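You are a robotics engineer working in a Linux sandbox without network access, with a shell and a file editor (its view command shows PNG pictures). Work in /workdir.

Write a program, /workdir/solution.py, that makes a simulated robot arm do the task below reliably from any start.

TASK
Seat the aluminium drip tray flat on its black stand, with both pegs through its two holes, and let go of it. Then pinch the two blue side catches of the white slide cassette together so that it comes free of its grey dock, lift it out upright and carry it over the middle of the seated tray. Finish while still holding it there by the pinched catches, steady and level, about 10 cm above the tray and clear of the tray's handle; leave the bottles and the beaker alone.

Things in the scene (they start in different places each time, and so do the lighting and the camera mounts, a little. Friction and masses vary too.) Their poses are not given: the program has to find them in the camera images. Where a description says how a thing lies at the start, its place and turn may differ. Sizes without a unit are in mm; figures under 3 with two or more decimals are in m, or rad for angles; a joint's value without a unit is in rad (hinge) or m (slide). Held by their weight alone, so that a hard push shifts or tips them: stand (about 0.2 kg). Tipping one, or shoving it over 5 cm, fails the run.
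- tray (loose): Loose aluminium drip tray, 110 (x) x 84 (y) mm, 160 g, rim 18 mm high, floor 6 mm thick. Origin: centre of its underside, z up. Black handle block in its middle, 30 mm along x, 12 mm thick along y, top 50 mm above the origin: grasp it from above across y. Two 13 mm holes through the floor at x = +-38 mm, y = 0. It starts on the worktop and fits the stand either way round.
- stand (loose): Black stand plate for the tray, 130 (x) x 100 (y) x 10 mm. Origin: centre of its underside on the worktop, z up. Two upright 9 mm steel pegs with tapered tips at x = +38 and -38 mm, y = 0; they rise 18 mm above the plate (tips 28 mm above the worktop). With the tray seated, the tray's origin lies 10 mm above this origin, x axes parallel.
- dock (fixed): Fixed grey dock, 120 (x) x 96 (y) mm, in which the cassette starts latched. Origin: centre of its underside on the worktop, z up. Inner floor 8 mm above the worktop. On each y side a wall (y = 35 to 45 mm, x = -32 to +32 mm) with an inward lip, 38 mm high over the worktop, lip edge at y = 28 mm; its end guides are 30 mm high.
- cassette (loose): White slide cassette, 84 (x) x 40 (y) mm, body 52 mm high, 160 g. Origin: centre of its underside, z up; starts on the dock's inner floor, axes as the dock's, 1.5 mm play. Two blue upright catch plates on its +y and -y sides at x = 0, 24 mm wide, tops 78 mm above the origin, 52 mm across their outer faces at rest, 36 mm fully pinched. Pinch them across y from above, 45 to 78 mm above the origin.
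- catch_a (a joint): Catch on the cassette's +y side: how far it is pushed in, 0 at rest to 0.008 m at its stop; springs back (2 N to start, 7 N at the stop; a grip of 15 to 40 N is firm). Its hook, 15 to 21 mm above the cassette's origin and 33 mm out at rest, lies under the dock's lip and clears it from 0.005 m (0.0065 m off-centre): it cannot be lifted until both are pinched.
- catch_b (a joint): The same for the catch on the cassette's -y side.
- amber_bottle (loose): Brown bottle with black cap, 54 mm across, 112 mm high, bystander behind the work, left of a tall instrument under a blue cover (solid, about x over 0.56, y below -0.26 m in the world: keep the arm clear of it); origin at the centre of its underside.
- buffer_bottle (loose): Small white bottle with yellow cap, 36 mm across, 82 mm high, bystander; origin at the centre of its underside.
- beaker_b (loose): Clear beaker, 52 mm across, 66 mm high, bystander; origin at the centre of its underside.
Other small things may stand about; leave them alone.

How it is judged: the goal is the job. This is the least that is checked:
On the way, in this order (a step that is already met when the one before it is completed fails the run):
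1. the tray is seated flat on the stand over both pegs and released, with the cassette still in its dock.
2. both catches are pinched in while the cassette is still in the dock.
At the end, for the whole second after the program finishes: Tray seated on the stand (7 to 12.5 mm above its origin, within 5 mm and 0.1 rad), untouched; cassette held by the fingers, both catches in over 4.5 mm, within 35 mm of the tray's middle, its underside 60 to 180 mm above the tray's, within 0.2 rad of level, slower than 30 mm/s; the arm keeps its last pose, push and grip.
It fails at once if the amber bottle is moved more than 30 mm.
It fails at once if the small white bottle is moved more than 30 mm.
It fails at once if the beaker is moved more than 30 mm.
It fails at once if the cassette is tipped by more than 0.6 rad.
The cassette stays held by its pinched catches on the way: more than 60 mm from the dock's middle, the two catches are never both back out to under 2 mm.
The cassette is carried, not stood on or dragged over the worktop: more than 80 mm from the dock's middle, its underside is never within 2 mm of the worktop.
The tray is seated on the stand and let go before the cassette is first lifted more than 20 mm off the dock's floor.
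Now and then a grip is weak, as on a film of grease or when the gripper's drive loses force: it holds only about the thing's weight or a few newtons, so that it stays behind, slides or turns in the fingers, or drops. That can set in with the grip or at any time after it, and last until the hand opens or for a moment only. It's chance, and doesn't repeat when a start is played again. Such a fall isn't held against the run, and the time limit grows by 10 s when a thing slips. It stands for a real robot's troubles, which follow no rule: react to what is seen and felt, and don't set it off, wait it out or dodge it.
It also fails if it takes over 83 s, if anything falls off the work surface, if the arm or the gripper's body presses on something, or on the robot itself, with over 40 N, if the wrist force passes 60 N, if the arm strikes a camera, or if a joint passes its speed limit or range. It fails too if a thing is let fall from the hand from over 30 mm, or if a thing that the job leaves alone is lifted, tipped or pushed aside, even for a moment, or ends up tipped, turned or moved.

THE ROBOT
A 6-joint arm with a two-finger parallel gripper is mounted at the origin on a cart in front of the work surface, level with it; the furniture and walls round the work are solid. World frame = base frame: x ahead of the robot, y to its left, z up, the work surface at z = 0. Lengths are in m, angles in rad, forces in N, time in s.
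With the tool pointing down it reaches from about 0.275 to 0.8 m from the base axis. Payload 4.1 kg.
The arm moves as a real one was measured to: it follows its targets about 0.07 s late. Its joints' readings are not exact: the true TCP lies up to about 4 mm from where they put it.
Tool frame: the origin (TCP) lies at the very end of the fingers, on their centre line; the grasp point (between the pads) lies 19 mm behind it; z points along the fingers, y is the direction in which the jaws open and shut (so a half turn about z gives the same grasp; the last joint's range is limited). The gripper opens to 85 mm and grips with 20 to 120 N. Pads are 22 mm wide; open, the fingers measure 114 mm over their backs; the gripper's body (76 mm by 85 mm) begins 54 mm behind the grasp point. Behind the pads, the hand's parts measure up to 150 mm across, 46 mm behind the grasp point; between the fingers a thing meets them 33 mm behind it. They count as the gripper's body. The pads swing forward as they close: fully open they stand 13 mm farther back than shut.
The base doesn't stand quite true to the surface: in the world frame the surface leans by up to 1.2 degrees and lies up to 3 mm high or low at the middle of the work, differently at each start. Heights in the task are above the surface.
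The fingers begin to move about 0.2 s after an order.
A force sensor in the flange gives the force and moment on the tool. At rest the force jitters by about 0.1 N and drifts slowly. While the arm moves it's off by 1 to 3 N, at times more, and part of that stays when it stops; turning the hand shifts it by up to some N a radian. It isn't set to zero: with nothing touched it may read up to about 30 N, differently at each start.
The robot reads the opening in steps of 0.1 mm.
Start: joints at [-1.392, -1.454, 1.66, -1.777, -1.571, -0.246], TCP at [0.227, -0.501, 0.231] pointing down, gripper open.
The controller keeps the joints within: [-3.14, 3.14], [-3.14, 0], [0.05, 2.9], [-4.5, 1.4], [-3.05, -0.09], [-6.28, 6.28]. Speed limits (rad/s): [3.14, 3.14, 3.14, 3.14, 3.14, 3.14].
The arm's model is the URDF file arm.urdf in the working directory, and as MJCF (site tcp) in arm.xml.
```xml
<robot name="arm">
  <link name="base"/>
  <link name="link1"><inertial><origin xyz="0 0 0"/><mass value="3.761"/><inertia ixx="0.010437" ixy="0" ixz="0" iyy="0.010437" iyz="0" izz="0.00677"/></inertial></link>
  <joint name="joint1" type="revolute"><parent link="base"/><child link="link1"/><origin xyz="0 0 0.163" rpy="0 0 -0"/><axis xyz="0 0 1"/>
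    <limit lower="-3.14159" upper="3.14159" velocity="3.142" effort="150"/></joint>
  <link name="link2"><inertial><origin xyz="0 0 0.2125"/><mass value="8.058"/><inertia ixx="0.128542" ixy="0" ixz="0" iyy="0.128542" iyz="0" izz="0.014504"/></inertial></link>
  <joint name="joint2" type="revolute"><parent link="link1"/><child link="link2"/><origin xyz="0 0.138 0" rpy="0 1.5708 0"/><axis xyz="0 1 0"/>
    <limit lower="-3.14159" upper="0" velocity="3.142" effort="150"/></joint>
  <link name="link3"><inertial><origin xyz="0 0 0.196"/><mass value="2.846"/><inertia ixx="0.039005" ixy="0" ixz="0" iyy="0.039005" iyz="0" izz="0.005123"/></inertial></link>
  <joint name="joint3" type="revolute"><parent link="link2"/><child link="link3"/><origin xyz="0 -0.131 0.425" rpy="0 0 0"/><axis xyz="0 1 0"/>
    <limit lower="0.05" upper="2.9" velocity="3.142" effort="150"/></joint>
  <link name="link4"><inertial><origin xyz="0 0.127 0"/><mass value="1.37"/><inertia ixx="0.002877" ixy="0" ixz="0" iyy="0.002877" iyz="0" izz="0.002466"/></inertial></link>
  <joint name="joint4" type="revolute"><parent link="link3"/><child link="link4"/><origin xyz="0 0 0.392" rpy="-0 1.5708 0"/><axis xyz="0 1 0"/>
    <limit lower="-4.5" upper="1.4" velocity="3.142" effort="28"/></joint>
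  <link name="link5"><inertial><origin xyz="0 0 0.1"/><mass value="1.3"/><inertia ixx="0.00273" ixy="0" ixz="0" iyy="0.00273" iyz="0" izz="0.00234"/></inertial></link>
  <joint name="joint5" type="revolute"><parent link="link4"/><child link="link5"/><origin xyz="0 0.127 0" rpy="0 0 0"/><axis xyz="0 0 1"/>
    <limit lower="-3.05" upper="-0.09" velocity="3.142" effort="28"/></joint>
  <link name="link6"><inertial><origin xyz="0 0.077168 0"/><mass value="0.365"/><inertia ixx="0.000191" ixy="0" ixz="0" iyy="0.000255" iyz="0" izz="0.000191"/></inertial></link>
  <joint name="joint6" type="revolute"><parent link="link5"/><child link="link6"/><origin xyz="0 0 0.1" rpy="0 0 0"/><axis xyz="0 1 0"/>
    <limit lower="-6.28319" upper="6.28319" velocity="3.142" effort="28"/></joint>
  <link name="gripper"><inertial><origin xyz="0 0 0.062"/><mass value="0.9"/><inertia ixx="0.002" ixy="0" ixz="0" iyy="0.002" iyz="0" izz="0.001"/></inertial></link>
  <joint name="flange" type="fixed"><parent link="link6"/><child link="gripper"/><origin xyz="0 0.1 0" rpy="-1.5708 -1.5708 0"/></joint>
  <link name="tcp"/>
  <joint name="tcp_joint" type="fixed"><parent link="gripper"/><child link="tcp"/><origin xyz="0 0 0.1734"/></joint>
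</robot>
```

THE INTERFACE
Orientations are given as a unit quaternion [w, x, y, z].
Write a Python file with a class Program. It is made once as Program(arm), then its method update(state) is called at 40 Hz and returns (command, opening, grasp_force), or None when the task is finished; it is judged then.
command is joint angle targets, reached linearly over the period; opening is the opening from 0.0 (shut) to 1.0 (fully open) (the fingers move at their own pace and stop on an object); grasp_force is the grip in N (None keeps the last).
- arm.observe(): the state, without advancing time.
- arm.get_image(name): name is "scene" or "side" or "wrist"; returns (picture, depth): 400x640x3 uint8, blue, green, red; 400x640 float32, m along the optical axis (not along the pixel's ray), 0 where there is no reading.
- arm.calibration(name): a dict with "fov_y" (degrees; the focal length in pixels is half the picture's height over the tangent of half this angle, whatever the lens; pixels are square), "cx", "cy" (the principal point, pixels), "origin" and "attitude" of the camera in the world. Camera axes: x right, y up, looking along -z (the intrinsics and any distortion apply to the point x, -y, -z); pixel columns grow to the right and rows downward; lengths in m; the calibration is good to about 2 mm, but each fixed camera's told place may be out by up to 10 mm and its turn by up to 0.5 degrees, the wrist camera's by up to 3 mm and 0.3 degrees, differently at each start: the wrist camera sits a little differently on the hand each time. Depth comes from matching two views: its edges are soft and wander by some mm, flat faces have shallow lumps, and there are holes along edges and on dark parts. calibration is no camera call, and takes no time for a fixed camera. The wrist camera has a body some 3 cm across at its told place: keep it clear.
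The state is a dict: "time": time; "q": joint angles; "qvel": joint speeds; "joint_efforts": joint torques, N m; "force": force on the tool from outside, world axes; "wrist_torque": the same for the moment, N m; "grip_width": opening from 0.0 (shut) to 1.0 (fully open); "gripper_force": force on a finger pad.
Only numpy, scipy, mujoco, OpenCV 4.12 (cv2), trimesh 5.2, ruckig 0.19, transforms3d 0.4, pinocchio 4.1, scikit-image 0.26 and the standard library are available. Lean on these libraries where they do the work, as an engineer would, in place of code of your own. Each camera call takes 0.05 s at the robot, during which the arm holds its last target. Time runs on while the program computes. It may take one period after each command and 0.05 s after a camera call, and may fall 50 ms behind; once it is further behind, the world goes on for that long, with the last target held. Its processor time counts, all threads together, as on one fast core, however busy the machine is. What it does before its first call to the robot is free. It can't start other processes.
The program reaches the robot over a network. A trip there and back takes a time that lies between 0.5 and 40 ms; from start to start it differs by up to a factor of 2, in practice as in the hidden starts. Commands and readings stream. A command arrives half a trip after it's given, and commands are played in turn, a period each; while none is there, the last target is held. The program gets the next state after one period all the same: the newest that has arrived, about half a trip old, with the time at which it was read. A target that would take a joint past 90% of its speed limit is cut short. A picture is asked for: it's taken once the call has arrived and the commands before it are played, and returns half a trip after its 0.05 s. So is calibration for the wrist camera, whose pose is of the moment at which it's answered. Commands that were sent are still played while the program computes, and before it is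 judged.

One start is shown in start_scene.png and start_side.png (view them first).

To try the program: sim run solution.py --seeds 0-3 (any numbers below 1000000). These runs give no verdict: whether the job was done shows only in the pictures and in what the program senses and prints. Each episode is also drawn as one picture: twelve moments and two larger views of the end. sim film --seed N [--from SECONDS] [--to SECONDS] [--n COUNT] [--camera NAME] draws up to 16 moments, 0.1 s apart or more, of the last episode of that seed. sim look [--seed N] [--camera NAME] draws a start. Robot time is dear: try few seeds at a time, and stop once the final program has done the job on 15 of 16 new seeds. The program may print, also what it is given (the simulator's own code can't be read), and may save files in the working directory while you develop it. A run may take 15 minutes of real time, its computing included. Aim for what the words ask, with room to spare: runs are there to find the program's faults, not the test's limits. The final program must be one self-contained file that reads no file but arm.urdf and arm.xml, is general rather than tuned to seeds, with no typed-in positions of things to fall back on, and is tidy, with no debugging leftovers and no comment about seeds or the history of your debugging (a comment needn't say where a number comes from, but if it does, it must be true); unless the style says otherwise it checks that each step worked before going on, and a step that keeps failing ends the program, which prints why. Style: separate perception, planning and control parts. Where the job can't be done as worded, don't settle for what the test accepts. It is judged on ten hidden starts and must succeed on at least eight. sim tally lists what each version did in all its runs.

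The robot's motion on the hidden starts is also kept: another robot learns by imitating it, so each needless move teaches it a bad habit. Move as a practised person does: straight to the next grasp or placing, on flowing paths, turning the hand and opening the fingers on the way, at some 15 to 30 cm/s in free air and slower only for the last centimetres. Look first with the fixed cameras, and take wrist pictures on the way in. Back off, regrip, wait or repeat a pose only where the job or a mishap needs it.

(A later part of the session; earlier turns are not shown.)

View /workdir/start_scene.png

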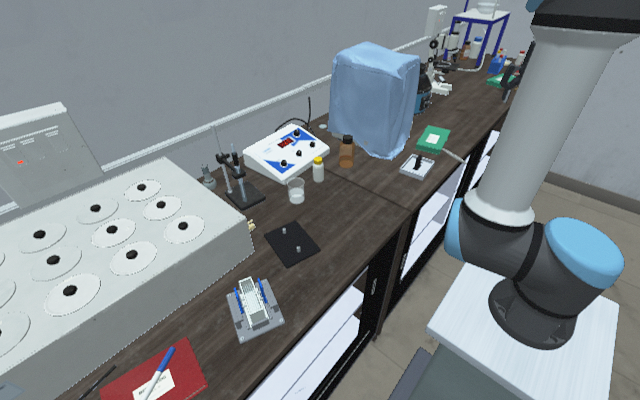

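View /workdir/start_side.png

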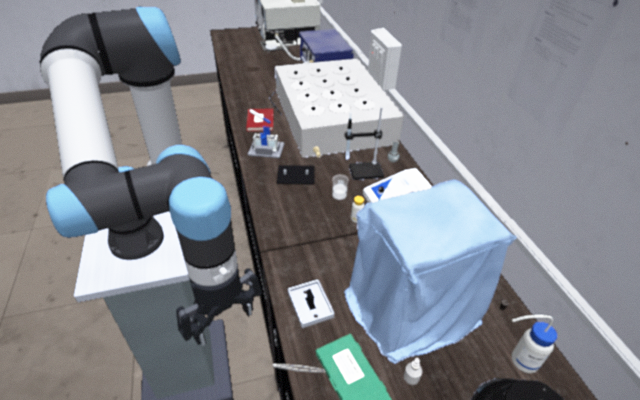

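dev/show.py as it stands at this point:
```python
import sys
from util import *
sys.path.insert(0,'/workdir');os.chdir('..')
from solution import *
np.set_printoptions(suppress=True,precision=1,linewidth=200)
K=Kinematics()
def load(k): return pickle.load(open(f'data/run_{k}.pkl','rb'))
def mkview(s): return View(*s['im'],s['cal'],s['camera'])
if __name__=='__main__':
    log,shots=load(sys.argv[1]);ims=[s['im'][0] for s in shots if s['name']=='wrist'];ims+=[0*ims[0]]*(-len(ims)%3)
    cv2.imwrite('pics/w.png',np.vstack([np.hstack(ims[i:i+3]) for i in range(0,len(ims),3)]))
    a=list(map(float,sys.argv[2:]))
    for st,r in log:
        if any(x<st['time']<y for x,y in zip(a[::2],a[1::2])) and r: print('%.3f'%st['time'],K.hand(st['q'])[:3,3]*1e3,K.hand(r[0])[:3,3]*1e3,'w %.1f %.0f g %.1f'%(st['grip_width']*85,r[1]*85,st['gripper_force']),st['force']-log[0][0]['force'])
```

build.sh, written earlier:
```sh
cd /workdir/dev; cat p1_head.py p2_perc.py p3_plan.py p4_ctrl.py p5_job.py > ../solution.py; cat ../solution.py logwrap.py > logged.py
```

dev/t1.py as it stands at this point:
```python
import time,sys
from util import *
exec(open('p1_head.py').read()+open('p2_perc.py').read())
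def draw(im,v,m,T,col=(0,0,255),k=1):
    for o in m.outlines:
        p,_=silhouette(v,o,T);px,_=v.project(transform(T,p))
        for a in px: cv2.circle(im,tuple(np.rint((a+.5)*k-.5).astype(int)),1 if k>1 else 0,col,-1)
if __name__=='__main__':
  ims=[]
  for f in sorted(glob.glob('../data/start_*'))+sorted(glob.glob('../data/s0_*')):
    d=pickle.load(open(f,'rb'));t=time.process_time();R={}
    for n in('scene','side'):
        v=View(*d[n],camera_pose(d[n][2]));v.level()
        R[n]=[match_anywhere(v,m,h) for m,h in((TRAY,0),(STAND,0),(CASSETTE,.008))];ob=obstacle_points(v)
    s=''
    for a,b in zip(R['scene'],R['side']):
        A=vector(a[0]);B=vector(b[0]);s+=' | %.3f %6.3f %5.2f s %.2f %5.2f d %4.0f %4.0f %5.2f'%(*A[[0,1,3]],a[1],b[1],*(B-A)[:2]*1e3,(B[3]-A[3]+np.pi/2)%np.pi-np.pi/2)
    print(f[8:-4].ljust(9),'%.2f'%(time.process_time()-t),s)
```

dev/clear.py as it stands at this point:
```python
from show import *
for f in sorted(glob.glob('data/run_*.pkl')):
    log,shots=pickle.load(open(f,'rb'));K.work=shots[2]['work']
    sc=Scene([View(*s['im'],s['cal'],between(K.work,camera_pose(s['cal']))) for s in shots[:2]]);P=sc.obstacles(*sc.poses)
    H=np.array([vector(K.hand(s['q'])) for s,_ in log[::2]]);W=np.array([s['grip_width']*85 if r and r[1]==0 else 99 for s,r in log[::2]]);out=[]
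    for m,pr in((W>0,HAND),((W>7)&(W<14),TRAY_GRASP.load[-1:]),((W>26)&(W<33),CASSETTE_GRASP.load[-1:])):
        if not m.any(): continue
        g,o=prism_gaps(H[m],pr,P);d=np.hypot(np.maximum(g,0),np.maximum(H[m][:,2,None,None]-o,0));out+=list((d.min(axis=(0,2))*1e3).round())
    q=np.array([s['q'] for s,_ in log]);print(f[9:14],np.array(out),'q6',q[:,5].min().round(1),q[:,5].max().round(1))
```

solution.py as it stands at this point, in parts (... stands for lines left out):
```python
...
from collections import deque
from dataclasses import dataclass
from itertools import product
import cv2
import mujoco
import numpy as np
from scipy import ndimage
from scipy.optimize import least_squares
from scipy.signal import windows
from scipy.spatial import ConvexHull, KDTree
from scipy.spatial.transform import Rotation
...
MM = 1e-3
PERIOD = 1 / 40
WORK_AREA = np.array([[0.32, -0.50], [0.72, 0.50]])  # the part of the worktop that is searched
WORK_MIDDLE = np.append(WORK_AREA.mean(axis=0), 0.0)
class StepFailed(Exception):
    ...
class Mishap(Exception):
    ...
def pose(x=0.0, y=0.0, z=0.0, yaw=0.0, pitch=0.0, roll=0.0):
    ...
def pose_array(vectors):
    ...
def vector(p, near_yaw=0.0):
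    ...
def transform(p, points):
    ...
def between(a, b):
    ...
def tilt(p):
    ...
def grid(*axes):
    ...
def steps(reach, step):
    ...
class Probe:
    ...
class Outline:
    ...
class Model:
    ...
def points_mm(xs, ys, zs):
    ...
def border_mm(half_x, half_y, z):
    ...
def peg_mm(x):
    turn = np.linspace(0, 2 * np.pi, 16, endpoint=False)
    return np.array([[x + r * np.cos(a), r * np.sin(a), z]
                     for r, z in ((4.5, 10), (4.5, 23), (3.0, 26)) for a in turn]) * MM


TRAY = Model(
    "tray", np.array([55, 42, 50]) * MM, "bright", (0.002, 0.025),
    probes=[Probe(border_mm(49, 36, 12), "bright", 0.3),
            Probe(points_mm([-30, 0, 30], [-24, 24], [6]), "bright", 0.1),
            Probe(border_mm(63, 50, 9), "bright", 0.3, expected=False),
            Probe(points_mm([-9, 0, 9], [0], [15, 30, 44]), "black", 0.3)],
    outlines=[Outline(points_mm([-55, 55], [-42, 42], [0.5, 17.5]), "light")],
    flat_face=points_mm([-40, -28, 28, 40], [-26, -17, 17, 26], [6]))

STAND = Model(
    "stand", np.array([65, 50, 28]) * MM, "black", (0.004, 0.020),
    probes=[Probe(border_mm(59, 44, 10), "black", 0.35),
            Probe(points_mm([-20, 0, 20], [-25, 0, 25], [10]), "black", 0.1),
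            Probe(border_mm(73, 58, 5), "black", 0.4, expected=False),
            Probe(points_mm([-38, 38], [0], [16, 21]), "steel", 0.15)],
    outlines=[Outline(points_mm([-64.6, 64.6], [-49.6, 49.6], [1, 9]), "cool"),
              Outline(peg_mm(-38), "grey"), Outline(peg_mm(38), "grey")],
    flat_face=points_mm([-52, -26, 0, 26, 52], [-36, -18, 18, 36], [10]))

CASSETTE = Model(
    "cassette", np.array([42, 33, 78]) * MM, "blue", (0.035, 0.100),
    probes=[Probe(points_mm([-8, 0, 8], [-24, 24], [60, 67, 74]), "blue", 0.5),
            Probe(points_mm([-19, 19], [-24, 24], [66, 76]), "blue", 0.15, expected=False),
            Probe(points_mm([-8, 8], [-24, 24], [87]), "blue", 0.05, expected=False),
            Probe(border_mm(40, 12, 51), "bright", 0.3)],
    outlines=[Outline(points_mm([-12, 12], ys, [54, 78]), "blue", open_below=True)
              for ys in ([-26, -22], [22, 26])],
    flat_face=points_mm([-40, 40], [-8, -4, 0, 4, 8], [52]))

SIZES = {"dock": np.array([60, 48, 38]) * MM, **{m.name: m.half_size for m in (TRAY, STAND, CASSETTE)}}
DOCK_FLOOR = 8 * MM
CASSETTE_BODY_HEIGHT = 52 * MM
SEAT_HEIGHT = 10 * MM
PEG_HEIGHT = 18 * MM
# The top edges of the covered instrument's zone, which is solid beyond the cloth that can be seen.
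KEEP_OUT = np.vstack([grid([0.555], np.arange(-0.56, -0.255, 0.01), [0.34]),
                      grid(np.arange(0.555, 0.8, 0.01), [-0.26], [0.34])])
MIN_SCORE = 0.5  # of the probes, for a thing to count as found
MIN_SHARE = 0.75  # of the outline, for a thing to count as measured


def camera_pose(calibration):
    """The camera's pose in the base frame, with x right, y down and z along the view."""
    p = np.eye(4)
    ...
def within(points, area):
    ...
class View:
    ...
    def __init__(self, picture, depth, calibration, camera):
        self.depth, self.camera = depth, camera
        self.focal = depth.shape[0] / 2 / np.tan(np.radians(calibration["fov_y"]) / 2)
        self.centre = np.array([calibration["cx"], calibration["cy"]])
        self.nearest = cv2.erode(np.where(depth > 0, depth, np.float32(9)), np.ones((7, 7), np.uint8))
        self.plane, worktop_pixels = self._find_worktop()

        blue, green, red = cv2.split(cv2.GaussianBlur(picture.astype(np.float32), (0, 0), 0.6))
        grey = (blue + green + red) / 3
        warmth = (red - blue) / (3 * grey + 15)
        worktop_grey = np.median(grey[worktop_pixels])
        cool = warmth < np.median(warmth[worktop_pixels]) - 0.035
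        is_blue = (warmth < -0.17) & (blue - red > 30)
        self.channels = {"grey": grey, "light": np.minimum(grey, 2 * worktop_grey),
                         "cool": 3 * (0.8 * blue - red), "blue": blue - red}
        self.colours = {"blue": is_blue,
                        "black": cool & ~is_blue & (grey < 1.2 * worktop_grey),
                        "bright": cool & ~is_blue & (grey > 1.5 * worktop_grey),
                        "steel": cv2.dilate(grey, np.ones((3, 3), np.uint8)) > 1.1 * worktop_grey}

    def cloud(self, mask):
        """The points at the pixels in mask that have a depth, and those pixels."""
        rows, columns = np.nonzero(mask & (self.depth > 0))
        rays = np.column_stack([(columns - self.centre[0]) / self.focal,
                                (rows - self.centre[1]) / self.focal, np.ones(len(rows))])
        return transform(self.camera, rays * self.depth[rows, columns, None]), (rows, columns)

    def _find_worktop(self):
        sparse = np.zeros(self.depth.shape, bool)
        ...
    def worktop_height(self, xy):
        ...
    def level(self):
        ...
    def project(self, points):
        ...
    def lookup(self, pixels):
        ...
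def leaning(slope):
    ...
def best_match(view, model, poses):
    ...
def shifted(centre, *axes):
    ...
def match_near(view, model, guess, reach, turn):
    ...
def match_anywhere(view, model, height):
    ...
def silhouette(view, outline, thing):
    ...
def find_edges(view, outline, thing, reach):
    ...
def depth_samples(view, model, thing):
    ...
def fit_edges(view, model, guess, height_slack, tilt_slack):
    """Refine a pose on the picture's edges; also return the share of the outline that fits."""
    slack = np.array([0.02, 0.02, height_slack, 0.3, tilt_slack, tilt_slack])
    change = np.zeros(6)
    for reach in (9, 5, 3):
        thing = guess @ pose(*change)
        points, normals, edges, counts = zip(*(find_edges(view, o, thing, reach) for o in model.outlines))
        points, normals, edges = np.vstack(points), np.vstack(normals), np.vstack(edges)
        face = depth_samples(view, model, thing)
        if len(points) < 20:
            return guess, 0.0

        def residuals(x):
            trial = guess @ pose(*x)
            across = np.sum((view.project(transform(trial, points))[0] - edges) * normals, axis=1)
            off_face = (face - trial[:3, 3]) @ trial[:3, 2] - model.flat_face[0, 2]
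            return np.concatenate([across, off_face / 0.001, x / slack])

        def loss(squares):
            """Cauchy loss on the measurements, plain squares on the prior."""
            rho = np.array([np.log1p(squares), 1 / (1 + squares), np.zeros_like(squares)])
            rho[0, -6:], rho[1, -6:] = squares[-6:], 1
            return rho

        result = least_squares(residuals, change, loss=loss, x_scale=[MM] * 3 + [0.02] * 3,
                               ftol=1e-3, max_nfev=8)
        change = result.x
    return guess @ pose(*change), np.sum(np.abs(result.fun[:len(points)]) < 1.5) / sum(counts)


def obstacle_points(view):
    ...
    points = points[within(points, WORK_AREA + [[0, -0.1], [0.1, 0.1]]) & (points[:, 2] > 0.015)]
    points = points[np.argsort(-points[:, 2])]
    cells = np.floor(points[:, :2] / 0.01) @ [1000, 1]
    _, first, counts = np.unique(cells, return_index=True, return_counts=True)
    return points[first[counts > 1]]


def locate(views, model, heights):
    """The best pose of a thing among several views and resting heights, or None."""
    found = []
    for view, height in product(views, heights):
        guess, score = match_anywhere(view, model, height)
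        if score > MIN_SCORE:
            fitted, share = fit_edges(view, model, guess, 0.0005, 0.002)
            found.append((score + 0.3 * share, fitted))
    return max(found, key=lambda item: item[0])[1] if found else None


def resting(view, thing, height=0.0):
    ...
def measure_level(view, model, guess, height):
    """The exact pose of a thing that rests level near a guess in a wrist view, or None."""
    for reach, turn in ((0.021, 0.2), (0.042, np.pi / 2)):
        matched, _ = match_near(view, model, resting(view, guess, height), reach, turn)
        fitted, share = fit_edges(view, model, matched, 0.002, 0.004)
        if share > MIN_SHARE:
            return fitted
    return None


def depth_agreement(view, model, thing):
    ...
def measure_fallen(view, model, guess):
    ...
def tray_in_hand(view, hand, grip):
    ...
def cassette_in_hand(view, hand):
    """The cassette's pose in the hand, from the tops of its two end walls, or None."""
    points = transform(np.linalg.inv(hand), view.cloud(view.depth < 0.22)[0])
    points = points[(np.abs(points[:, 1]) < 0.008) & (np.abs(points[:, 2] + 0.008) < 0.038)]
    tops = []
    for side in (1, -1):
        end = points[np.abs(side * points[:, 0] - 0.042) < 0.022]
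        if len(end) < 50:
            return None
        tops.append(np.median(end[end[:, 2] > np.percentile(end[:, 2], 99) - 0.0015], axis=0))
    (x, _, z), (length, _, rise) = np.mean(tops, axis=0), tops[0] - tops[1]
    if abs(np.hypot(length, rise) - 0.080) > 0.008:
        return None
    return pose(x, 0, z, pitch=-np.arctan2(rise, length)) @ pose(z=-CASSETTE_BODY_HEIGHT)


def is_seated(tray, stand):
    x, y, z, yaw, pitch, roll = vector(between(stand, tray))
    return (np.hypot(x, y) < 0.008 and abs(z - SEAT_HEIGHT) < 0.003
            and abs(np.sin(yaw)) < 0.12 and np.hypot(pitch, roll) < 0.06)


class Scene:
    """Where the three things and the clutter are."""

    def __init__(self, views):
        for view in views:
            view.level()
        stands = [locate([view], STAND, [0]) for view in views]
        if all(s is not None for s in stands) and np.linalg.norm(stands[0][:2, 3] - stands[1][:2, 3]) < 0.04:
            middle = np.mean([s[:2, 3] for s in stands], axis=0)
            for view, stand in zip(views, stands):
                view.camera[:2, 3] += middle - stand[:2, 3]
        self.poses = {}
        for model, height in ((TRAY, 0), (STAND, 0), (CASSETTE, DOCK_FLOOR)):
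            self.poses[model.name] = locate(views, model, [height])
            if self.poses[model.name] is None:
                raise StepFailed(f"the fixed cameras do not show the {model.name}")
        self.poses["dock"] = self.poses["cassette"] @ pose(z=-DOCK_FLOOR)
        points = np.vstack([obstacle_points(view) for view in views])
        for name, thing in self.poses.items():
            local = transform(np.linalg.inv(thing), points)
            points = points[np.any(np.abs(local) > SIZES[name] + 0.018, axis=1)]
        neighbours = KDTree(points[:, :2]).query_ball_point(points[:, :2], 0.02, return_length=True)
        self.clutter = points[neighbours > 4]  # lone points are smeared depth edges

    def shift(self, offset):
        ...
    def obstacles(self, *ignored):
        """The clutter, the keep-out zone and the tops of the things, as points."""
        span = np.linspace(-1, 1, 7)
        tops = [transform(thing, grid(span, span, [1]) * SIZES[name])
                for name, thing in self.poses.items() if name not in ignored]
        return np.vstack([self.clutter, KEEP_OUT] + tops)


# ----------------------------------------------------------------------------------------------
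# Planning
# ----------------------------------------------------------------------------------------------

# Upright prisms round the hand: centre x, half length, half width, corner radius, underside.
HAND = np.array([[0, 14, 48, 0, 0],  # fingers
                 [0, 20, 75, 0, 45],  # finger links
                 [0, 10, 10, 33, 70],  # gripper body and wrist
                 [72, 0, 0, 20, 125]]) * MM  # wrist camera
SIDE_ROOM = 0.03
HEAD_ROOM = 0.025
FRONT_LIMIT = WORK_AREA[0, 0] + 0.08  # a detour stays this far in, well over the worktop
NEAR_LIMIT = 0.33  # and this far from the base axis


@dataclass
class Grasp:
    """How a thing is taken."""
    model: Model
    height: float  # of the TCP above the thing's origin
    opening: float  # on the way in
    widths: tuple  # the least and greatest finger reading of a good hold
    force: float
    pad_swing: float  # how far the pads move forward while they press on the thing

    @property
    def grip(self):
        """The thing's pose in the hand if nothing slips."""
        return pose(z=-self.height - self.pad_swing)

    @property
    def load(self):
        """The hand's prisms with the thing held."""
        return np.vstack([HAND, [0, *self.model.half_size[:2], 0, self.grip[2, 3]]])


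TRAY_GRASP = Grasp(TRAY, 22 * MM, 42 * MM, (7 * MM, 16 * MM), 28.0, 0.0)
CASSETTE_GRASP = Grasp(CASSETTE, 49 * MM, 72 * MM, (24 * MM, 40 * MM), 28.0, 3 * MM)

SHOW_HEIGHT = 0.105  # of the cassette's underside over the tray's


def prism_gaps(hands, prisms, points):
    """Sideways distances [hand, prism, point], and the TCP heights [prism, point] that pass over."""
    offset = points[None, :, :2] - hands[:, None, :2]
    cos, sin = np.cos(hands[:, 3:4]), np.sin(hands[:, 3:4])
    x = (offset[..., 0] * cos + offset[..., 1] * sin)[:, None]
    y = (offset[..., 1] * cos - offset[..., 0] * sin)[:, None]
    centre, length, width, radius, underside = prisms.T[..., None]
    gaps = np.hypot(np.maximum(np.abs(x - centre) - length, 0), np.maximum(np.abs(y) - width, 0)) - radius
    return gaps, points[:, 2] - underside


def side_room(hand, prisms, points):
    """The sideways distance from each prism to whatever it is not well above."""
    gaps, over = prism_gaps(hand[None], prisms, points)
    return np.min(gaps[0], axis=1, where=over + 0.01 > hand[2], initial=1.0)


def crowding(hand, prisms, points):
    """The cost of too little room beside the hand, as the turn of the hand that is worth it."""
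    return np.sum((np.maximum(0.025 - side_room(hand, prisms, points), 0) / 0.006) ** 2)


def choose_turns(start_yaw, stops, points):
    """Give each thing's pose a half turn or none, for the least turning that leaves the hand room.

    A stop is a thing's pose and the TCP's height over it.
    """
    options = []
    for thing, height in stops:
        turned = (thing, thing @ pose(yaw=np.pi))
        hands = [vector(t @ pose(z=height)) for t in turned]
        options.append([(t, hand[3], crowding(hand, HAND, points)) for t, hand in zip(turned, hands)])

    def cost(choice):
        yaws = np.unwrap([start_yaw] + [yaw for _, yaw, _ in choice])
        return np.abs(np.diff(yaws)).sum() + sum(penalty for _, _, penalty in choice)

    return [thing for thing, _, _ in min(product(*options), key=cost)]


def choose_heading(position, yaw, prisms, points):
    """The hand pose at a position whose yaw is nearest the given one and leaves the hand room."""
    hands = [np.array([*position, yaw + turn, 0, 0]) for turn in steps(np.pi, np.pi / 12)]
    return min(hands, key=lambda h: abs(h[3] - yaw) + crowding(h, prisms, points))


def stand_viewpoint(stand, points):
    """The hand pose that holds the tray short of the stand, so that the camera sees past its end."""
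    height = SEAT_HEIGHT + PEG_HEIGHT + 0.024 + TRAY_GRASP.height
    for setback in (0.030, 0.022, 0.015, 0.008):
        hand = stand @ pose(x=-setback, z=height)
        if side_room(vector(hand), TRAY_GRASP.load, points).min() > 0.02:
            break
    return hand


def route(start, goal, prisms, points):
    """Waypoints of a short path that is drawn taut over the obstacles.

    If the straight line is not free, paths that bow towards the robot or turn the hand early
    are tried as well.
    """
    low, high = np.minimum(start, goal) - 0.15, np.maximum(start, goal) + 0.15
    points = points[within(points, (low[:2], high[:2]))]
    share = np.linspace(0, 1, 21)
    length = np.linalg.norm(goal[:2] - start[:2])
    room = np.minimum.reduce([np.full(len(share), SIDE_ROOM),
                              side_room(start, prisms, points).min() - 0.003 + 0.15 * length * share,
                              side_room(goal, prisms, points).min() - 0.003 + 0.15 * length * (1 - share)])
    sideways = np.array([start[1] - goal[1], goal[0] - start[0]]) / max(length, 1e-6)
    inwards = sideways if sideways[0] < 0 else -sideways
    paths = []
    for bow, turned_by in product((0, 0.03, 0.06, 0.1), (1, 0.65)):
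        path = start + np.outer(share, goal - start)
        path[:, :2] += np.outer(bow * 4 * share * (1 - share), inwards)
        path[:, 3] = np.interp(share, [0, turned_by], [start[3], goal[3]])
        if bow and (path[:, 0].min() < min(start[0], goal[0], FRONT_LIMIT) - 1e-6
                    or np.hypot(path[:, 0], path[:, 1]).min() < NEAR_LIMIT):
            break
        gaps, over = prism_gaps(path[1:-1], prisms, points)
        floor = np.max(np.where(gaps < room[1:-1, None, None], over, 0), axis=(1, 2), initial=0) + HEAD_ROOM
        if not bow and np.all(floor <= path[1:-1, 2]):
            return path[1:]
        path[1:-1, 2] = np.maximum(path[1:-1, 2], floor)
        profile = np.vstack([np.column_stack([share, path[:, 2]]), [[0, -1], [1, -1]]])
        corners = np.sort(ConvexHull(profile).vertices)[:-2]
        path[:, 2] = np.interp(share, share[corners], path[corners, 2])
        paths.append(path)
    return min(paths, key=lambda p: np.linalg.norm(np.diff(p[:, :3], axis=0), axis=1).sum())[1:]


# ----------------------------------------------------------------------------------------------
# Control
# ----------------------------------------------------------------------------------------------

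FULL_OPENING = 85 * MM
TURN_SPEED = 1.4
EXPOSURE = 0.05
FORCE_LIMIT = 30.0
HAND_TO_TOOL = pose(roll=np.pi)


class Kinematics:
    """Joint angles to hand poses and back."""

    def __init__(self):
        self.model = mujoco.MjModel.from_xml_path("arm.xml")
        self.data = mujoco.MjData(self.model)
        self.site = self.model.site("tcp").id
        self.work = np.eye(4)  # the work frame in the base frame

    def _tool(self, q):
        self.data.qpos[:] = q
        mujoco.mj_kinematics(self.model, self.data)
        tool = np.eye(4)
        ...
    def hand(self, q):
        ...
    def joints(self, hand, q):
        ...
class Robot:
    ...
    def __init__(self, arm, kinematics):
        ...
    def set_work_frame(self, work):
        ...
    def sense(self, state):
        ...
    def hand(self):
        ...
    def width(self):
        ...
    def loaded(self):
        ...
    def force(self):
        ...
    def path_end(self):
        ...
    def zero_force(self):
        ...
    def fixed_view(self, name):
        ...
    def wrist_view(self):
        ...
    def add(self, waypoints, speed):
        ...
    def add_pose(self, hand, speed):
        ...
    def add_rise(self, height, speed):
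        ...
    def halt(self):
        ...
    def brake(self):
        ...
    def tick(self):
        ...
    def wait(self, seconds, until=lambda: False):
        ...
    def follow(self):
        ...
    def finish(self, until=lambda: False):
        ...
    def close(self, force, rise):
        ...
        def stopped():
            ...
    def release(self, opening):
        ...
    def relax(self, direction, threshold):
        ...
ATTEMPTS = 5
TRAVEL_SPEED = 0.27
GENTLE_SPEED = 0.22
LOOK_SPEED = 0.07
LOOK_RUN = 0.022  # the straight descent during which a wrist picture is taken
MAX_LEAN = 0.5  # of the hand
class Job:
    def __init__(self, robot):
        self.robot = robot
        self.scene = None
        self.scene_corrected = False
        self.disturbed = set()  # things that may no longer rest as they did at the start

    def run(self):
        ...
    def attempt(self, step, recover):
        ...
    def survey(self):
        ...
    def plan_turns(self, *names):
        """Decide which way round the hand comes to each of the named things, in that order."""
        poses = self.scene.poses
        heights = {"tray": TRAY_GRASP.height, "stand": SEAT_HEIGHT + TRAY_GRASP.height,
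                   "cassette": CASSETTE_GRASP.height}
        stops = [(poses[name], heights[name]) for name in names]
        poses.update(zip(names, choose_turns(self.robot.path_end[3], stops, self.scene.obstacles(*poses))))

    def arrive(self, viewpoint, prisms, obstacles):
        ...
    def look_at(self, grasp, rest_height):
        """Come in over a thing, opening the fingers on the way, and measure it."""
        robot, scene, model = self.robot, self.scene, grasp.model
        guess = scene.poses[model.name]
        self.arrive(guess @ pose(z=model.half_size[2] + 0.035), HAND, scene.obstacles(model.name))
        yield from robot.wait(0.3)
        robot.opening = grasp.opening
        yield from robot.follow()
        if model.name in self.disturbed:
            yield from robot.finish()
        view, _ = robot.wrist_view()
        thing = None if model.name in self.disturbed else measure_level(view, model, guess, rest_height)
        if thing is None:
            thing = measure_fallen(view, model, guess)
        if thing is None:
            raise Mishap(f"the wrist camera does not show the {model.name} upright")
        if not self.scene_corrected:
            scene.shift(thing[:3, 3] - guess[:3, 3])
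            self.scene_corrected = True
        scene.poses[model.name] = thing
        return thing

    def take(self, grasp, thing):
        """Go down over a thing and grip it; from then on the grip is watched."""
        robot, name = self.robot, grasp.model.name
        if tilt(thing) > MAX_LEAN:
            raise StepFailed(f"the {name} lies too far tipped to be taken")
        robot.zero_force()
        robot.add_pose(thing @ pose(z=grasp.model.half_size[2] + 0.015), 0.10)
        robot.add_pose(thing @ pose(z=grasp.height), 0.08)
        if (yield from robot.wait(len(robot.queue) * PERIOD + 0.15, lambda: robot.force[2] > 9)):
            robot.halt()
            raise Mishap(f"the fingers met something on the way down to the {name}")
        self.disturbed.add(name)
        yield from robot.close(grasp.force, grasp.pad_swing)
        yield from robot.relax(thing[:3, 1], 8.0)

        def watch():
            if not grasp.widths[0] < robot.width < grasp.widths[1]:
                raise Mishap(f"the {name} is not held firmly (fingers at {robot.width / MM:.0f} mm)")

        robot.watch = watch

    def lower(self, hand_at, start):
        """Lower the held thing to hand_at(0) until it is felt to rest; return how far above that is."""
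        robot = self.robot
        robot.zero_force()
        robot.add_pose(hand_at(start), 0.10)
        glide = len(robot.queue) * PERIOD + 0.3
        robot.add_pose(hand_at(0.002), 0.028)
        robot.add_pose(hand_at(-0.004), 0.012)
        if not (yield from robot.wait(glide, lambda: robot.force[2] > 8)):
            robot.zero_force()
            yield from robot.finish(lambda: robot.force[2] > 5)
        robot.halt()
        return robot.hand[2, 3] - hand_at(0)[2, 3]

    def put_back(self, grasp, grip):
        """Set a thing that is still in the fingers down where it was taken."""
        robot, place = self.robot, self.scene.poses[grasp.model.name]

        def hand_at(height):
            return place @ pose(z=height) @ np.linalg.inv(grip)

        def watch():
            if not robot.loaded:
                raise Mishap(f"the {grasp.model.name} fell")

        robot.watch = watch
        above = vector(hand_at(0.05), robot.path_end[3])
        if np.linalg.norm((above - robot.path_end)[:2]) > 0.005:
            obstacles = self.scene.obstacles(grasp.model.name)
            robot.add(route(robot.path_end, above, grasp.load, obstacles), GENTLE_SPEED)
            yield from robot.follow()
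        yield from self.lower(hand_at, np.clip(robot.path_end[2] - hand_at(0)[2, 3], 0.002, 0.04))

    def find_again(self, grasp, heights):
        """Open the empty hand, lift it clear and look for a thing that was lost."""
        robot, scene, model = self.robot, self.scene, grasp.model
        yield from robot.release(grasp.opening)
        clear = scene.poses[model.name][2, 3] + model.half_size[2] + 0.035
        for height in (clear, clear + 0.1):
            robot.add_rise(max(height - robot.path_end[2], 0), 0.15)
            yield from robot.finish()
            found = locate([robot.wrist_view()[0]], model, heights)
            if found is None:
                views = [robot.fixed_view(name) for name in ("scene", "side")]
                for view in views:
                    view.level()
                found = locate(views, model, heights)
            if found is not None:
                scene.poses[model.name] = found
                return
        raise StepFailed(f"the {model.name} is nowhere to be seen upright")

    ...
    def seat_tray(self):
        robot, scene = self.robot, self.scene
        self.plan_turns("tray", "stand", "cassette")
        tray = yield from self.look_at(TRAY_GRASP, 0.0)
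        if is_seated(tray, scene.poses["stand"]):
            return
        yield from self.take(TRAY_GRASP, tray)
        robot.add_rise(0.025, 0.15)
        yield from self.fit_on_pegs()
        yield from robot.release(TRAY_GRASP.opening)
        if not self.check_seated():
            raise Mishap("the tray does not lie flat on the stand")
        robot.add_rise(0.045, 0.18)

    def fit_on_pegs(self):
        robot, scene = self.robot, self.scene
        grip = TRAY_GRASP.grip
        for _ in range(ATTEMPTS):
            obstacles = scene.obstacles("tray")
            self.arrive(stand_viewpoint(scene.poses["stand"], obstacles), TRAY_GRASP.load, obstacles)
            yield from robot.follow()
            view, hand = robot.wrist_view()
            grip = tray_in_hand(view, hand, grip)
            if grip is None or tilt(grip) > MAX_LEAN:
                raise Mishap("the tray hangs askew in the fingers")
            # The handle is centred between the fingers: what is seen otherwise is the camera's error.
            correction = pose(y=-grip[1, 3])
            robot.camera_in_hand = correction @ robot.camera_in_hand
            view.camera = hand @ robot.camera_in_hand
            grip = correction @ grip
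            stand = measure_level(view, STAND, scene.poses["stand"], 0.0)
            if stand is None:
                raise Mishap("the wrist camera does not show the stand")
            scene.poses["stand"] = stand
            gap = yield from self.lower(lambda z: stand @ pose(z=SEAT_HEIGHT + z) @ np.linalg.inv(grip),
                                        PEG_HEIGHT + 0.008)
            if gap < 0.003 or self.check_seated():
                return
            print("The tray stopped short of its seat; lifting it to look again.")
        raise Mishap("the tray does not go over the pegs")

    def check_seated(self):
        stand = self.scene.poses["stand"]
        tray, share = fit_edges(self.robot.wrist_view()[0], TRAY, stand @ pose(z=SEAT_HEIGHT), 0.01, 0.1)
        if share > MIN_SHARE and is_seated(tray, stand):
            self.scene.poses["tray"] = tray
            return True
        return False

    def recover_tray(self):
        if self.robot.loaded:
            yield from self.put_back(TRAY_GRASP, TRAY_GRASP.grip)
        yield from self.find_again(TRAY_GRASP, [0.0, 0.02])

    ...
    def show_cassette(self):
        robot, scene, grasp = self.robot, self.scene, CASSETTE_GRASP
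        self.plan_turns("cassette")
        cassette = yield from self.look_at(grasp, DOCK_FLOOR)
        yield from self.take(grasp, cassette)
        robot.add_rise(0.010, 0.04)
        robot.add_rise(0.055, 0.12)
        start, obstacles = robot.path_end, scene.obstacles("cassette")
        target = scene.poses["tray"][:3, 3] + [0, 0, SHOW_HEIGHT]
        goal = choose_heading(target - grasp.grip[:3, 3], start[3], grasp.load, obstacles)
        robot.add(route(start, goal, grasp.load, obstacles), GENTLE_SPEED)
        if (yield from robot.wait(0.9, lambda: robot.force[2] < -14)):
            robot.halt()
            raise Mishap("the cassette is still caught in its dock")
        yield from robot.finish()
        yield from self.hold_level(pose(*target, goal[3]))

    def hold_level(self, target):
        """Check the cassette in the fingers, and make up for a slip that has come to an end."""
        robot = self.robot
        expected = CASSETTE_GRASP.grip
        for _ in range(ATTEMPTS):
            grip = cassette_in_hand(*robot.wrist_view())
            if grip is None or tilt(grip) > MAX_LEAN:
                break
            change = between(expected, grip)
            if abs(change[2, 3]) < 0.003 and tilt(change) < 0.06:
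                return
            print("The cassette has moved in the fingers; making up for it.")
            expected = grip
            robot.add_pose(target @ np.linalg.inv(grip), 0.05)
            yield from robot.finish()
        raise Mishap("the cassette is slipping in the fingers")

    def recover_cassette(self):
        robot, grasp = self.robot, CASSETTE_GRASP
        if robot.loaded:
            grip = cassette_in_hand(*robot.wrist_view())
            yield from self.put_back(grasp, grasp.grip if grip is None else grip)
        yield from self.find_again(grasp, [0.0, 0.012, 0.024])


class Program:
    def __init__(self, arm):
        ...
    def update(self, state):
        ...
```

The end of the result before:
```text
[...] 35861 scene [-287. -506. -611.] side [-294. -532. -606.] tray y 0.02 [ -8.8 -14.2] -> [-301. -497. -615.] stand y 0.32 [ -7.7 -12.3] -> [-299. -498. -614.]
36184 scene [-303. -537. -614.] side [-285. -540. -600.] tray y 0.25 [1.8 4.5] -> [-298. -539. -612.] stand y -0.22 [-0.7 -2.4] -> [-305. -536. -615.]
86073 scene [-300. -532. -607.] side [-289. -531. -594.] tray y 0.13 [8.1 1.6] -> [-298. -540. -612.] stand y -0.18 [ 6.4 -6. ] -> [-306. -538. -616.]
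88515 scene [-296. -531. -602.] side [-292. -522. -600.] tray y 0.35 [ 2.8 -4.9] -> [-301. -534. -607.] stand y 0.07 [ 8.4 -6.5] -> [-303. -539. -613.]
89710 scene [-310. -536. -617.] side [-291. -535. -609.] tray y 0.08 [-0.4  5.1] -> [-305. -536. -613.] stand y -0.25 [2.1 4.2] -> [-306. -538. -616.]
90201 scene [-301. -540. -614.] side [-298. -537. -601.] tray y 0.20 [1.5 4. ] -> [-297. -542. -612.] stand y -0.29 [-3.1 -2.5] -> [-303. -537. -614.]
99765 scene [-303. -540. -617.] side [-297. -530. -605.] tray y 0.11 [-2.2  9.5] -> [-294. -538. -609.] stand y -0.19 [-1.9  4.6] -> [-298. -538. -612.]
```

```bash
cd /workdir/dev; cp ../solution.py v_prev.py; python - <<'E'
def sub(s,a,b):
    assert s.count(a)==1,(a,s.count(a));return s.replace(a,b)
s=open('p2_perc.py').read()
a=s.index("# The top edges of the covered");b=s.index("MIN_SCORE =")
s=s[:a]+"COVER_ZONE = np.array([[0.50, -0.45], [0.75, -0.26]])  # where the covered instrument is looked for\n"+s[b:]
s=sub(s,'''        self.colours = {"blue": is_blue,
''','''        self.colours = {"blue": is_blue,
                        "neutral": warmth > -0.07,
''')
s=sub(s,"view.cloud(view.depth < 0.22)[0]",'view.cloud(view.colours["neutral"] & (view.depth < 0.22))[0]')
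s=sub(s,"for reach in (9, 5, 3):","for reach in (12, 6, 3):")
s=sub(s,'''    for reach, turn in ((0.021, 0.2), (0.042, np.pi / 2)):
        matched, _ = match_near(view, model, resting(view, guess, height), reach, turn)
        fitted, share = fit_edges(view, model, matched, 0.002, 0.004)
        if share > MIN_SHARE:
            return fitted
    return None
''','''    guess = resting(view, guess, height)

    def starts():
        yield match_near(view, model, guess, 0.021, 0.2)[0]
        yield guess
        yield match_near(view, model, guess, 0.042, np.pi / 2)[0]
        yield from shifted(guess, [-0.01, 0.01], [-0.01, 0.01])

    best, best_share = None, MIN_SHARE
    for start in starts():
        fitted, share = fit_edges(view, model, start, 0.002, 0.004)
        if share > best_share:
            best, best_share = fitted, share
        if share > 0.85:
            break
    return best
''')
s=sub(s,'''def locate(views''','''def cover_points(view):
    """The rim of a prism round the covered instrument, which is solid across the cloth's folds."""
    depth = cv2.medianBlur(view.depth, 5)
    points, pixels = view.cloud((depth - view.nearest < 0.04) & (depth < 2), depth)
    mask = np.zeros(depth.shape, bool)
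    mask[pixels] = within(points, COVER_ZONE) & (points[:, 2] > 0.008) & ~view.colours["neutral"][pixels]
    labels, count = ndimage.label(mask)
    if count == 0:
        raise StepFailed("the covered instrument is not in view")
    points = points[labels[pixels] == np.argmax(np.bincount(labels[mask]))]
    corners = points[ConvexHull(points[:, :2]).vertices, :2]
    rim = np.vstack([np.linspace(a, b, int(np.linalg.norm(b - a) / 0.006) + 1, endpoint=False)
                     for a, b in zip(corners, np.roll(corners, -1, axis=0))])
    return np.column_stack([rim, np.full(len(rim), points[:, 2].max())])


def locate(views''')
s=sub(s,'''    def cloud(self, mask):
        """The points at the pixels in mask that have a depth, and those pixels."""
        rows, columns = np.nonzero(mask & (self.depth > 0))
''','''    def cloud(self, mask, depth=None):
        """The points at the pixels in mask that have a depth, and those pixels."""
        depth = self.depth if depth is None else depth
        rows, columns = np.nonzero(mask & (depth > 0))
''')
s=sub(s,"rays * self.depth[rows, columns, None]","rays * depth[rows, columns, None]")
a=s.index("        self.clutter = points[neighbours")
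s=s[:a]+'''        points = points[neighbours > 4]  # lone points are smeared depth edges
        cover = cover_points(views[0])
        near_cover, _ = KDTree(cover[:, :2]).query(points[:, :2])
        self.clutter = np.vstack([points[near_cover > 0.02], cover])
        self.unmeasured = set(self.poses)

    def update(self, name, thing):
        """Take a wrist measurement; the first of each thing corrects what the fixed cameras saw."""
        if name in self.unmeasured:
            error = pose(*(thing[:3, 3] - self.poses[name][:3, 3]))
            self.clutter = transform(error, self.clutter)
            self.poses.update({other: error @ self.poses[other] for other in self.unmeasured})
            self.unmeasured.remove(name)
        self.poses[name] = thing

    def obstacles(self, *ignored):
        """The clutter and the tops of the things, as points."""
        span = np.linspace(-1, 1, 7)
        tops = [transform(thing, grid(span, span, [1]) * SIZES[name])
                for name, thing in self.poses.items() if name not in ignored]
        return np.vstack([self.clutter] + tops)


'''
s=sub(s,'"""Where the three things and the clutter are."""','"""Where the three things and the clutter are. The first view is the one that faces the cover."""')
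open('p2_perc.py','w').write(s)

s=open('p3_plan.py').read()
a=s.index('# Upright prisms');b=s.index('def route')
s=s[:a]+'''SIDE_ROOM = 0.03
HEAD_ROOM = 0.025
FRONT_LIMIT = WORK_AREA[0, 0] + 0.08  # a detour stays this far in, well over the worktop
NEAR_LIMIT = 0.33  # and this far from the base axis
SHOW_HEIGHT = 0.105  # of the cassette's underside over the tray's


def hand_prisms(opening):
    """Upright prisms round the hand.

    Columns: centre x, half length, half width, corner radius, underside, and the height at
    which the prism follows the hand's lean.
    """
    gap = opening / MM
    return np.array([[0, 14, 15 + gap / 2, 0, 0, 0],  # fingers
                     [0, 16, 64 + 0.14 * gap, 0, 45, 65],  # finger links
                     [0, 10, 10, 33, 70, 80],  # gripper body
                     [72, 0, 0, 20, 125, 145],  # wrist camera
                     [0, 0, 0, 42, 170, 270]]) * MM  # wrist


@dataclass
class Stance:
    """A way for the hand to stand at a thing. Costs are in rad of turning the hand."""
    hand: np.ndarray  # in the thing's frame
    opening: float
    cost: float


@dataclass
class Grasp:
    """How a thing is taken."""
    model: Model
    stances: list  # the plain one first, then those that dodge a neighbour
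    widths: tuple  # the least and greatest finger reading of a good hold
    force: float
    pad_swing: float  # how far the pads move forward while they press on the thing

    def grip(self, stance):
        """The thing's pose in the hand once the fingers have centred it, if nothing slips."""
        grip = np.linalg.inv(pose(z=self.pad_swing) @ stance.hand)
        grip[1, 3] = 0
        return grip

    @property
    def load(self):
        """The hand's prisms with the thing held."""
        thing = [0, *self.model.half_size[:2], 0, self.grip(self.stances[0])[2, 3], 0]
        return np.vstack([hand_prisms(self.widths[1]), thing])


# The loose tray can be taken off-centre: the closing fingers slide it over.
TRAY_GRASP = Grasp(
    TRAY, [Stance(pose(y=y * MM, z=22 * MM), max(40, 26 + 2 * abs(y)) * MM, 0.5 * abs(y))
           for y in (0, 6, -6, 12, -12, 18, -18, 24, -24)],
    widths=(7 * MM, 16 * MM), force=28.0, pad_swing=0.0)

# The docked cassette cannot shift, but the hand can lean along the catches.
CASSETTE_GRASP = Grasp(
    CASSETTE, [Stance(pose(z=64 * MM, pitch=pitch) @ pose(z=-15 * MM), opening * MM, 14 * abs(pitch) + cost)
               for pitch in (0, 0.15, -0.15, 0.3, -0.3, 0.42, -0.42) for opening, cost in ((70, 0), (62, 1))],
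    widths=(24 * MM, 40 * MM), force=28.0, pad_swing=3 * MM)

# The tray can go over the pegs leaning on one long edge, and settles flat when it is let go.
SEATING = [Stance(pose(z=SEAT_HEIGHT + TRAY.half_size[1] * abs(roll), roll=roll) @ TRAY_GRASP.stances[0].hand,
                  30 * MM, 55 * abs(roll))
           for roll in (0, 0.05, -0.05, 0.1, -0.1, 0.15, -0.15)]

# Where the hand may take its wrist picture, relative to the plain place, and at what cost.
VIEW_OFFSETS = [(x, y, 150 * np.hypot(x, y)) for x, y in grid(steps(0.02, 0.01), steps(0.03, 0.01))]
# The tray is brought in short of the stand, so that the camera sees the stand past its end.
STAND_VIEW_OFFSETS = [(x, y, 100 * (0.03 + x) + 100 * abs(y))
                      for x, y in grid([-0.03, -0.022, -0.015, -0.008], steps(0.03, 0.01))]


def prism_gaps(hands, prisms, points):
    """Sideways distances [hand, prism, point], and the TCP heights [prism, point] that pass over."""
    offset = points[None, None, :, :2] - hands[:, None, None, :2]
    yaw, pitch, roll = hands.T[3:, :, None, None]
    centre, length, width, radius, underside, lever = prisms.T[..., None]
    x = np.abs(offset[..., 0] * np.cos(yaw) + offset[..., 1] * np.sin(yaw) - centre - lever * pitch) - length
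    y = np.abs(offset[..., 1] * np.cos(yaw) - offset[..., 0] * np.sin(yaw) + lever * roll) - width
    gaps = np.hypot(np.maximum(x, 0), np.maximum(y, 0)) + np.minimum(np.maximum(x, y), 0) - radius
    return gaps, points[:, 2] - underside


def side_room(hand, prisms, points):
    """The sideways distance from each prism to whatever it is not well above."""
    gaps, over = prism_gaps(hand[None], prisms, points)
    return np.min(gaps[0], axis=1, where=over + 0.01 > hand[2], initial=1.0)


def crowding(hand, prisms, points):
    """The cost of too little room beside a hand pose."""
    near = points[np.linalg.norm(points[:, :2] - hand[:2, 3], axis=1) < 0.2]
    return np.sum((np.maximum(0.025 - side_room(vector(hand), prisms, near), 0) / 0.006) ** 2)


def cheapest(options, prisms, points):
    """Of (option, hand pose, cost), the option and total cost that is least with crowding."""
    best, best_cost = None, np.inf
    for option, hand, cost in sorted(options, key=lambda item: item[2]):
        if cost >= best_cost:
            break
        total = cost + crowding(hand, prisms(option), points)
        if total < best_cost:
            best, best_cost = option, total
    return best, best_cost


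def choose_stance(thing, stances, points):
    options = [(stance, thing @ stance.hand, stance.cost) for stance in stances]
    return cheapest(options, lambda stance: hand_prisms(stance.opening), points)


def choose_viewpoint(plain, offsets, prisms, points):
    hands = [(plain @ pose(x, y), cost) for x, y, cost in offsets]
    return cheapest([(hand, hand, cost) for hand, cost in hands], lambda _: prisms, points)[0]


def choose_heading(thing, grip, prisms, points):
    """The pose of a held thing, turned about z as little as leaves the hand room."""
    turned = [(thing @ pose(yaw=turn), abs(turn)) for turn in steps(np.pi, np.pi / 12)]
    return cheapest([(t, t @ np.linalg.inv(grip), cost) for t, cost in turned], lambda _: prisms, points)[0]


def choose_turns(start_yaw, stops, points):
    """Give each thing's pose a half turn or none, for the least turning that leaves the hand room.

    A stop is a thing's pose and the hand's possible stances at it.
    """
    options = [[(t, vector(t)[3], choose_stance(t, stances, points)[1]) for t in (thing, thing @ pose(yaw=np.pi))]
               for thing, stances in stops]

    def cost(choice):
        yaws = np.unwrap([start_yaw] + [yaw for _, yaw, _ in choice])
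        return np.abs(np.diff(yaws)).sum() + sum(penalty for _, _, penalty in choice)

    return [thing for thing, _, _ in min(product(*options), key=cost)]


'''+s[b:]
open('p3_plan.py','w').write(s)

s=open('p5_job.py').read()
s=sub(s,"        self.scene_corrected = False\n","        self.grip = None  # the held thing's pose in the hand\n")
s=sub(s,'''        heights = {"tray": TRAY_GRASP.height, "stand": SEAT_HEIGHT + TRAY_GRASP.height,
                   "cassette": CASSETTE_GRASP.height}
        stops = [(poses[name], heights[name]) for name in names]
        poses.update(zip(names, choose_turns(self.robot.path_end[3], stops, self.scene.obstacles(*poses))))
''','''        stances = {"tray": TRAY_GRASP.stances, "stand": SEATING, "cassette": CASSETTE_GRASP.stances}
        stops = [(poses[name], stances[name]) for name in names]
        poses.update(zip(names, choose_turns(self.robot.path_end[3], stops, self.scene.clutter)))
''')
s=sub(s,'''        self.arrive(guess @ pose(z=model.half_size[2] + 0.035), HAND, scene.obstacles(model.name))
        yield from robot.wait(0.3)
        robot.opening = grasp.opening
''','''        stance, _ = choose_stance(guess, grasp.stances, scene.clutter)
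        prisms = hand_prisms(stance.opening)
        viewpoint = choose_viewpoint(guess @ pose(z=model.half_size[2] + 0.035), VIEW_OFFSETS, prisms, scene.clutter)
        self.arrive(viewpoint, prisms, scene.obstacles(model.name))
        yield from robot.wait(0.35 * len(robot.queue) * PERIOD)
        robot.opening = stance.opening
''')
s=sub(s,'''        if not self.scene_corrected:
            scene.shift(thing[:3, 3] - guess[:3, 3])
            self.scene_corrected = True
        scene.poses[model.name] = thing
''','''        scene.update(model.name, thing)
''')
s=sub(s,'''        robot.zero_force()
        robot.add_pose(thing @ pose(z=grasp.model.half_size[2] + 0.015), 0.10)
        robot.add_pose(thing @ pose(z=grasp.height), 0.08)
''','''        stance, _ = choose_stance(thing, grasp.stances, self.scene.clutter)
        print("stance", name, (vector(stance.hand) * 1e3).round(), stance.opening, (side_room(vector(thing @ stance.hand), hand_prisms(stance.opening), self.scene.clutter) * 1e3).round())  #DBG
        robot.opening, self.grip = stance.opening, grasp.grip(stance)
        yield from robot.wait(1.0, lambda: abs(robot.width - stance.opening) < 0.013)
        robot.zero_force()
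        robot.add_pose(thing @ pose(z=grasp.model.half_size[2] + 0.015 - stance.hand[2, 3]) @ stance.hand, 0.10)
        robot.add_pose(thing @ stance.hand, 0.08)
''')
s=sub(s,"def put_back(self, grasp, grip):","def put_back(self, grasp):")
s=sub(s,"return place @ pose(z=height) @ np.linalg.inv(grip)","return place @ pose(z=height) @ np.linalg.inv(self.grip)")
s=sub(s,"yield from robot.release(grasp.opening)","yield from robot.release(grasp.stances[0].opening)")
s=sub(s,"robot.release(TRAY_GRASP.opening)","robot.release(SEATING[0].opening)")
a=s.index("    def fit_on_pegs");b=s.index("    def check_seated")
s=s[:a]+'''    def look_at_stand(self, rise):
        """Bring the tray in and measure both it and the stand in one picture."""
        robot, scene = self.robot, self.scene
        obstacles = scene.obstacles("tray")
        plain = scene.poses["stand"] @ pose(z=PEG_HEIGHT + 0.024 + rise) @ SEATING[0].hand
        self.arrive(choose_viewpoint(plain, STAND_VIEW_OFFSETS, TRAY_GRASP.load, obstacles),
                    TRAY_GRASP.load, obstacles)
        yield from robot.follow()
        view, hand = robot.wrist_view()
        grip = tray_in_hand(view, hand, self.grip)
        if grip is None or tilt(grip) > MAX_LEAN:
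            raise Mishap("the tray hangs askew in the fingers")
        # The handle is centred between the fingers: what is seen otherwise is the camera's error.
        correction = pose(y=-grip[1, 3])
        robot.camera_in_hand = correction @ robot.camera_in_hand
        view.camera = hand @ robot.camera_in_hand
        self.grip = correction @ grip
        return measure_level(view, STAND, scene.poses["stand"], 0.0)

    def fit_on_pegs(self):
        rise = 0.0
        for _ in range(ATTEMPTS):
            stand = yield from self.look_at_stand(rise)
            if stand is None:
                print("The stand is not clear in the picture; looking from higher up.")
                rise += 0.02
                continue
            self.scene.update("stand", stand)
            stance, _ = choose_stance(stand, SEATING, self.scene.clutter)
            seated = stand @ stance.hand @ between(TRAY_GRASP.stances[0].hand, np.linalg.inv(self.grip))
            gap = yield from self.lower(lambda height: pose(z=height) @ seated, PEG_HEIGHT + 0.008)
            print("grip", (vector(self.grip) * 1e3).round(1), "gap", round(gap * 1e3, 1), "roll", vector(stance.hand)[5].round(2), (side_room(vector(seated), hand_prisms(.03), self.scene.clutter) * 1e3).round())  #DBG
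            if gap < 0.003 or self.check_seated():
                return
            print("The tray stopped short of its seat; lifting it to look again.")
        raise Mishap("the tray does not go over the pegs")

'''+s[b:]
s=sub(s,"self.put_back(TRAY_GRASP, TRAY_GRASP.grip)","self.put_back(TRAY_GRASP)")
s=sub(s,'''        target = scene.poses["tray"][:3, 3] + [0, 0, SHOW_HEIGHT]
        goal = choose_heading(target - grasp.grip[:3, 3], start[3], grasp.load, obstacles)
''','''        over_tray = pose(*(scene.poses["tray"][:3, 3] + [0, 0, SHOW_HEIGHT]), start[3])
        target = choose_heading(over_tray, self.grip, grasp.load, obstacles)
        goal = vector(target @ np.linalg.inv(self.grip), start[3])
''')
s=sub(s,"self.hold_level(pose(*target, goal[3]))","self.hold_level(target)")
s=sub(s,"        expected = CASSETTE_GRASP.grip\n","")
s=sub(s,"if grip is None or tilt(grip) > MAX_LEAN:\n                break","if grip is None or tilt(grip) > MAX_LEAN + 0.1:\n                break".replace(" + 0.1",""))
s=sub(s,"between(expected, grip)","between(self.grip, grip)")
s=sub(s,"            expected = grip\n","            self.grip = grip\n")
s=sub(s,'''            yield from self.put_back(grasp, grasp.grip if grip is None else grip)
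''','''            self.grip = self.grip if grip is None else grip
            yield from self.put_back(grasp)
''')
open('p5_job.py','w').write(s)
E
sh build.sh; cat > t13.py <<'E'
from show import *
import time
dirs=np.array([[0,1],[-1,0],[-.707,.707]])
for f in sorted(glob.glob('data/run_*.pkl')):
    log,shots=pickle.load(open(f,'rb'))
    if len(shots)<5: continue
    K.work=shots[2]['work'];V=[View(*s['im'],s['cal'],between(K.work,camera_pose(s['cal']))) for s in shots[:2]];t=time.process_time();sc=Scene(V);t=time.process_time()-t
    c=cover_points(V[0]);sup=(c[:,:2]@dirs.T).max(0)*1e3
    T=measure_level(mkview(shots[2]),TRAY,sc.poses['tray'],0);p0=sc.poses['stand'].copy();sc.update('tray',T);out=[]
    for s in shots[3:]:
        if s['name']=='wrist' and 10<s['st']['grip_width']*85<13:
            t2=time.process_time();S=measure_level(mkview(s),STAND,sc.poses['stand'],0);t2=time.process_time()-t2
            out.append(None if S is None else ((S-p0)[:2,3]*1e3,round(fit_edges(mkview(s),STAND,S,.002,.004)[1],2),round(t2,3)))
    g=[cassette_in_hand(mkview(s),s['hand']) for s in shots[-3:] if 28<s['st']['grip_width']*85<33 and s['st']['gripper_force']>5]
    print(f[9:14],'%.2f'%t,(sup+dirs@out[0][0]).round(),c[0,2].round(2),out[:2] if len(out)<3 else [o and o[1] for o in out],[None if x is None else (vector(x)*1e3)[[0,2,4]] for x in g])
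E
OMP_NUM_THREADS=1 python t13.py | sed 's/array//g;s/np.float64//g'
```

```text
00291 0.32 [-304. -527. -609.] 0.33 [(1.0), (0.89), (0.93)] [([  1.2, -52.7,  -0.8])]
Traceback (most recent call last):
  File "/workdir/dev/t13.py", line 15, in <module>
    print(f[9:14],'%.2f'%t,(sup+dirs@out[0][0]).round(),c[0,2].round(2),out[:2] if len(out)<3 else [o and o[1] for o in out],[None if x is None else (vector(x)*1e3)[[0,2,4]] for x in g])
                                     ~~~^^^
IndexError: list index out of range
```

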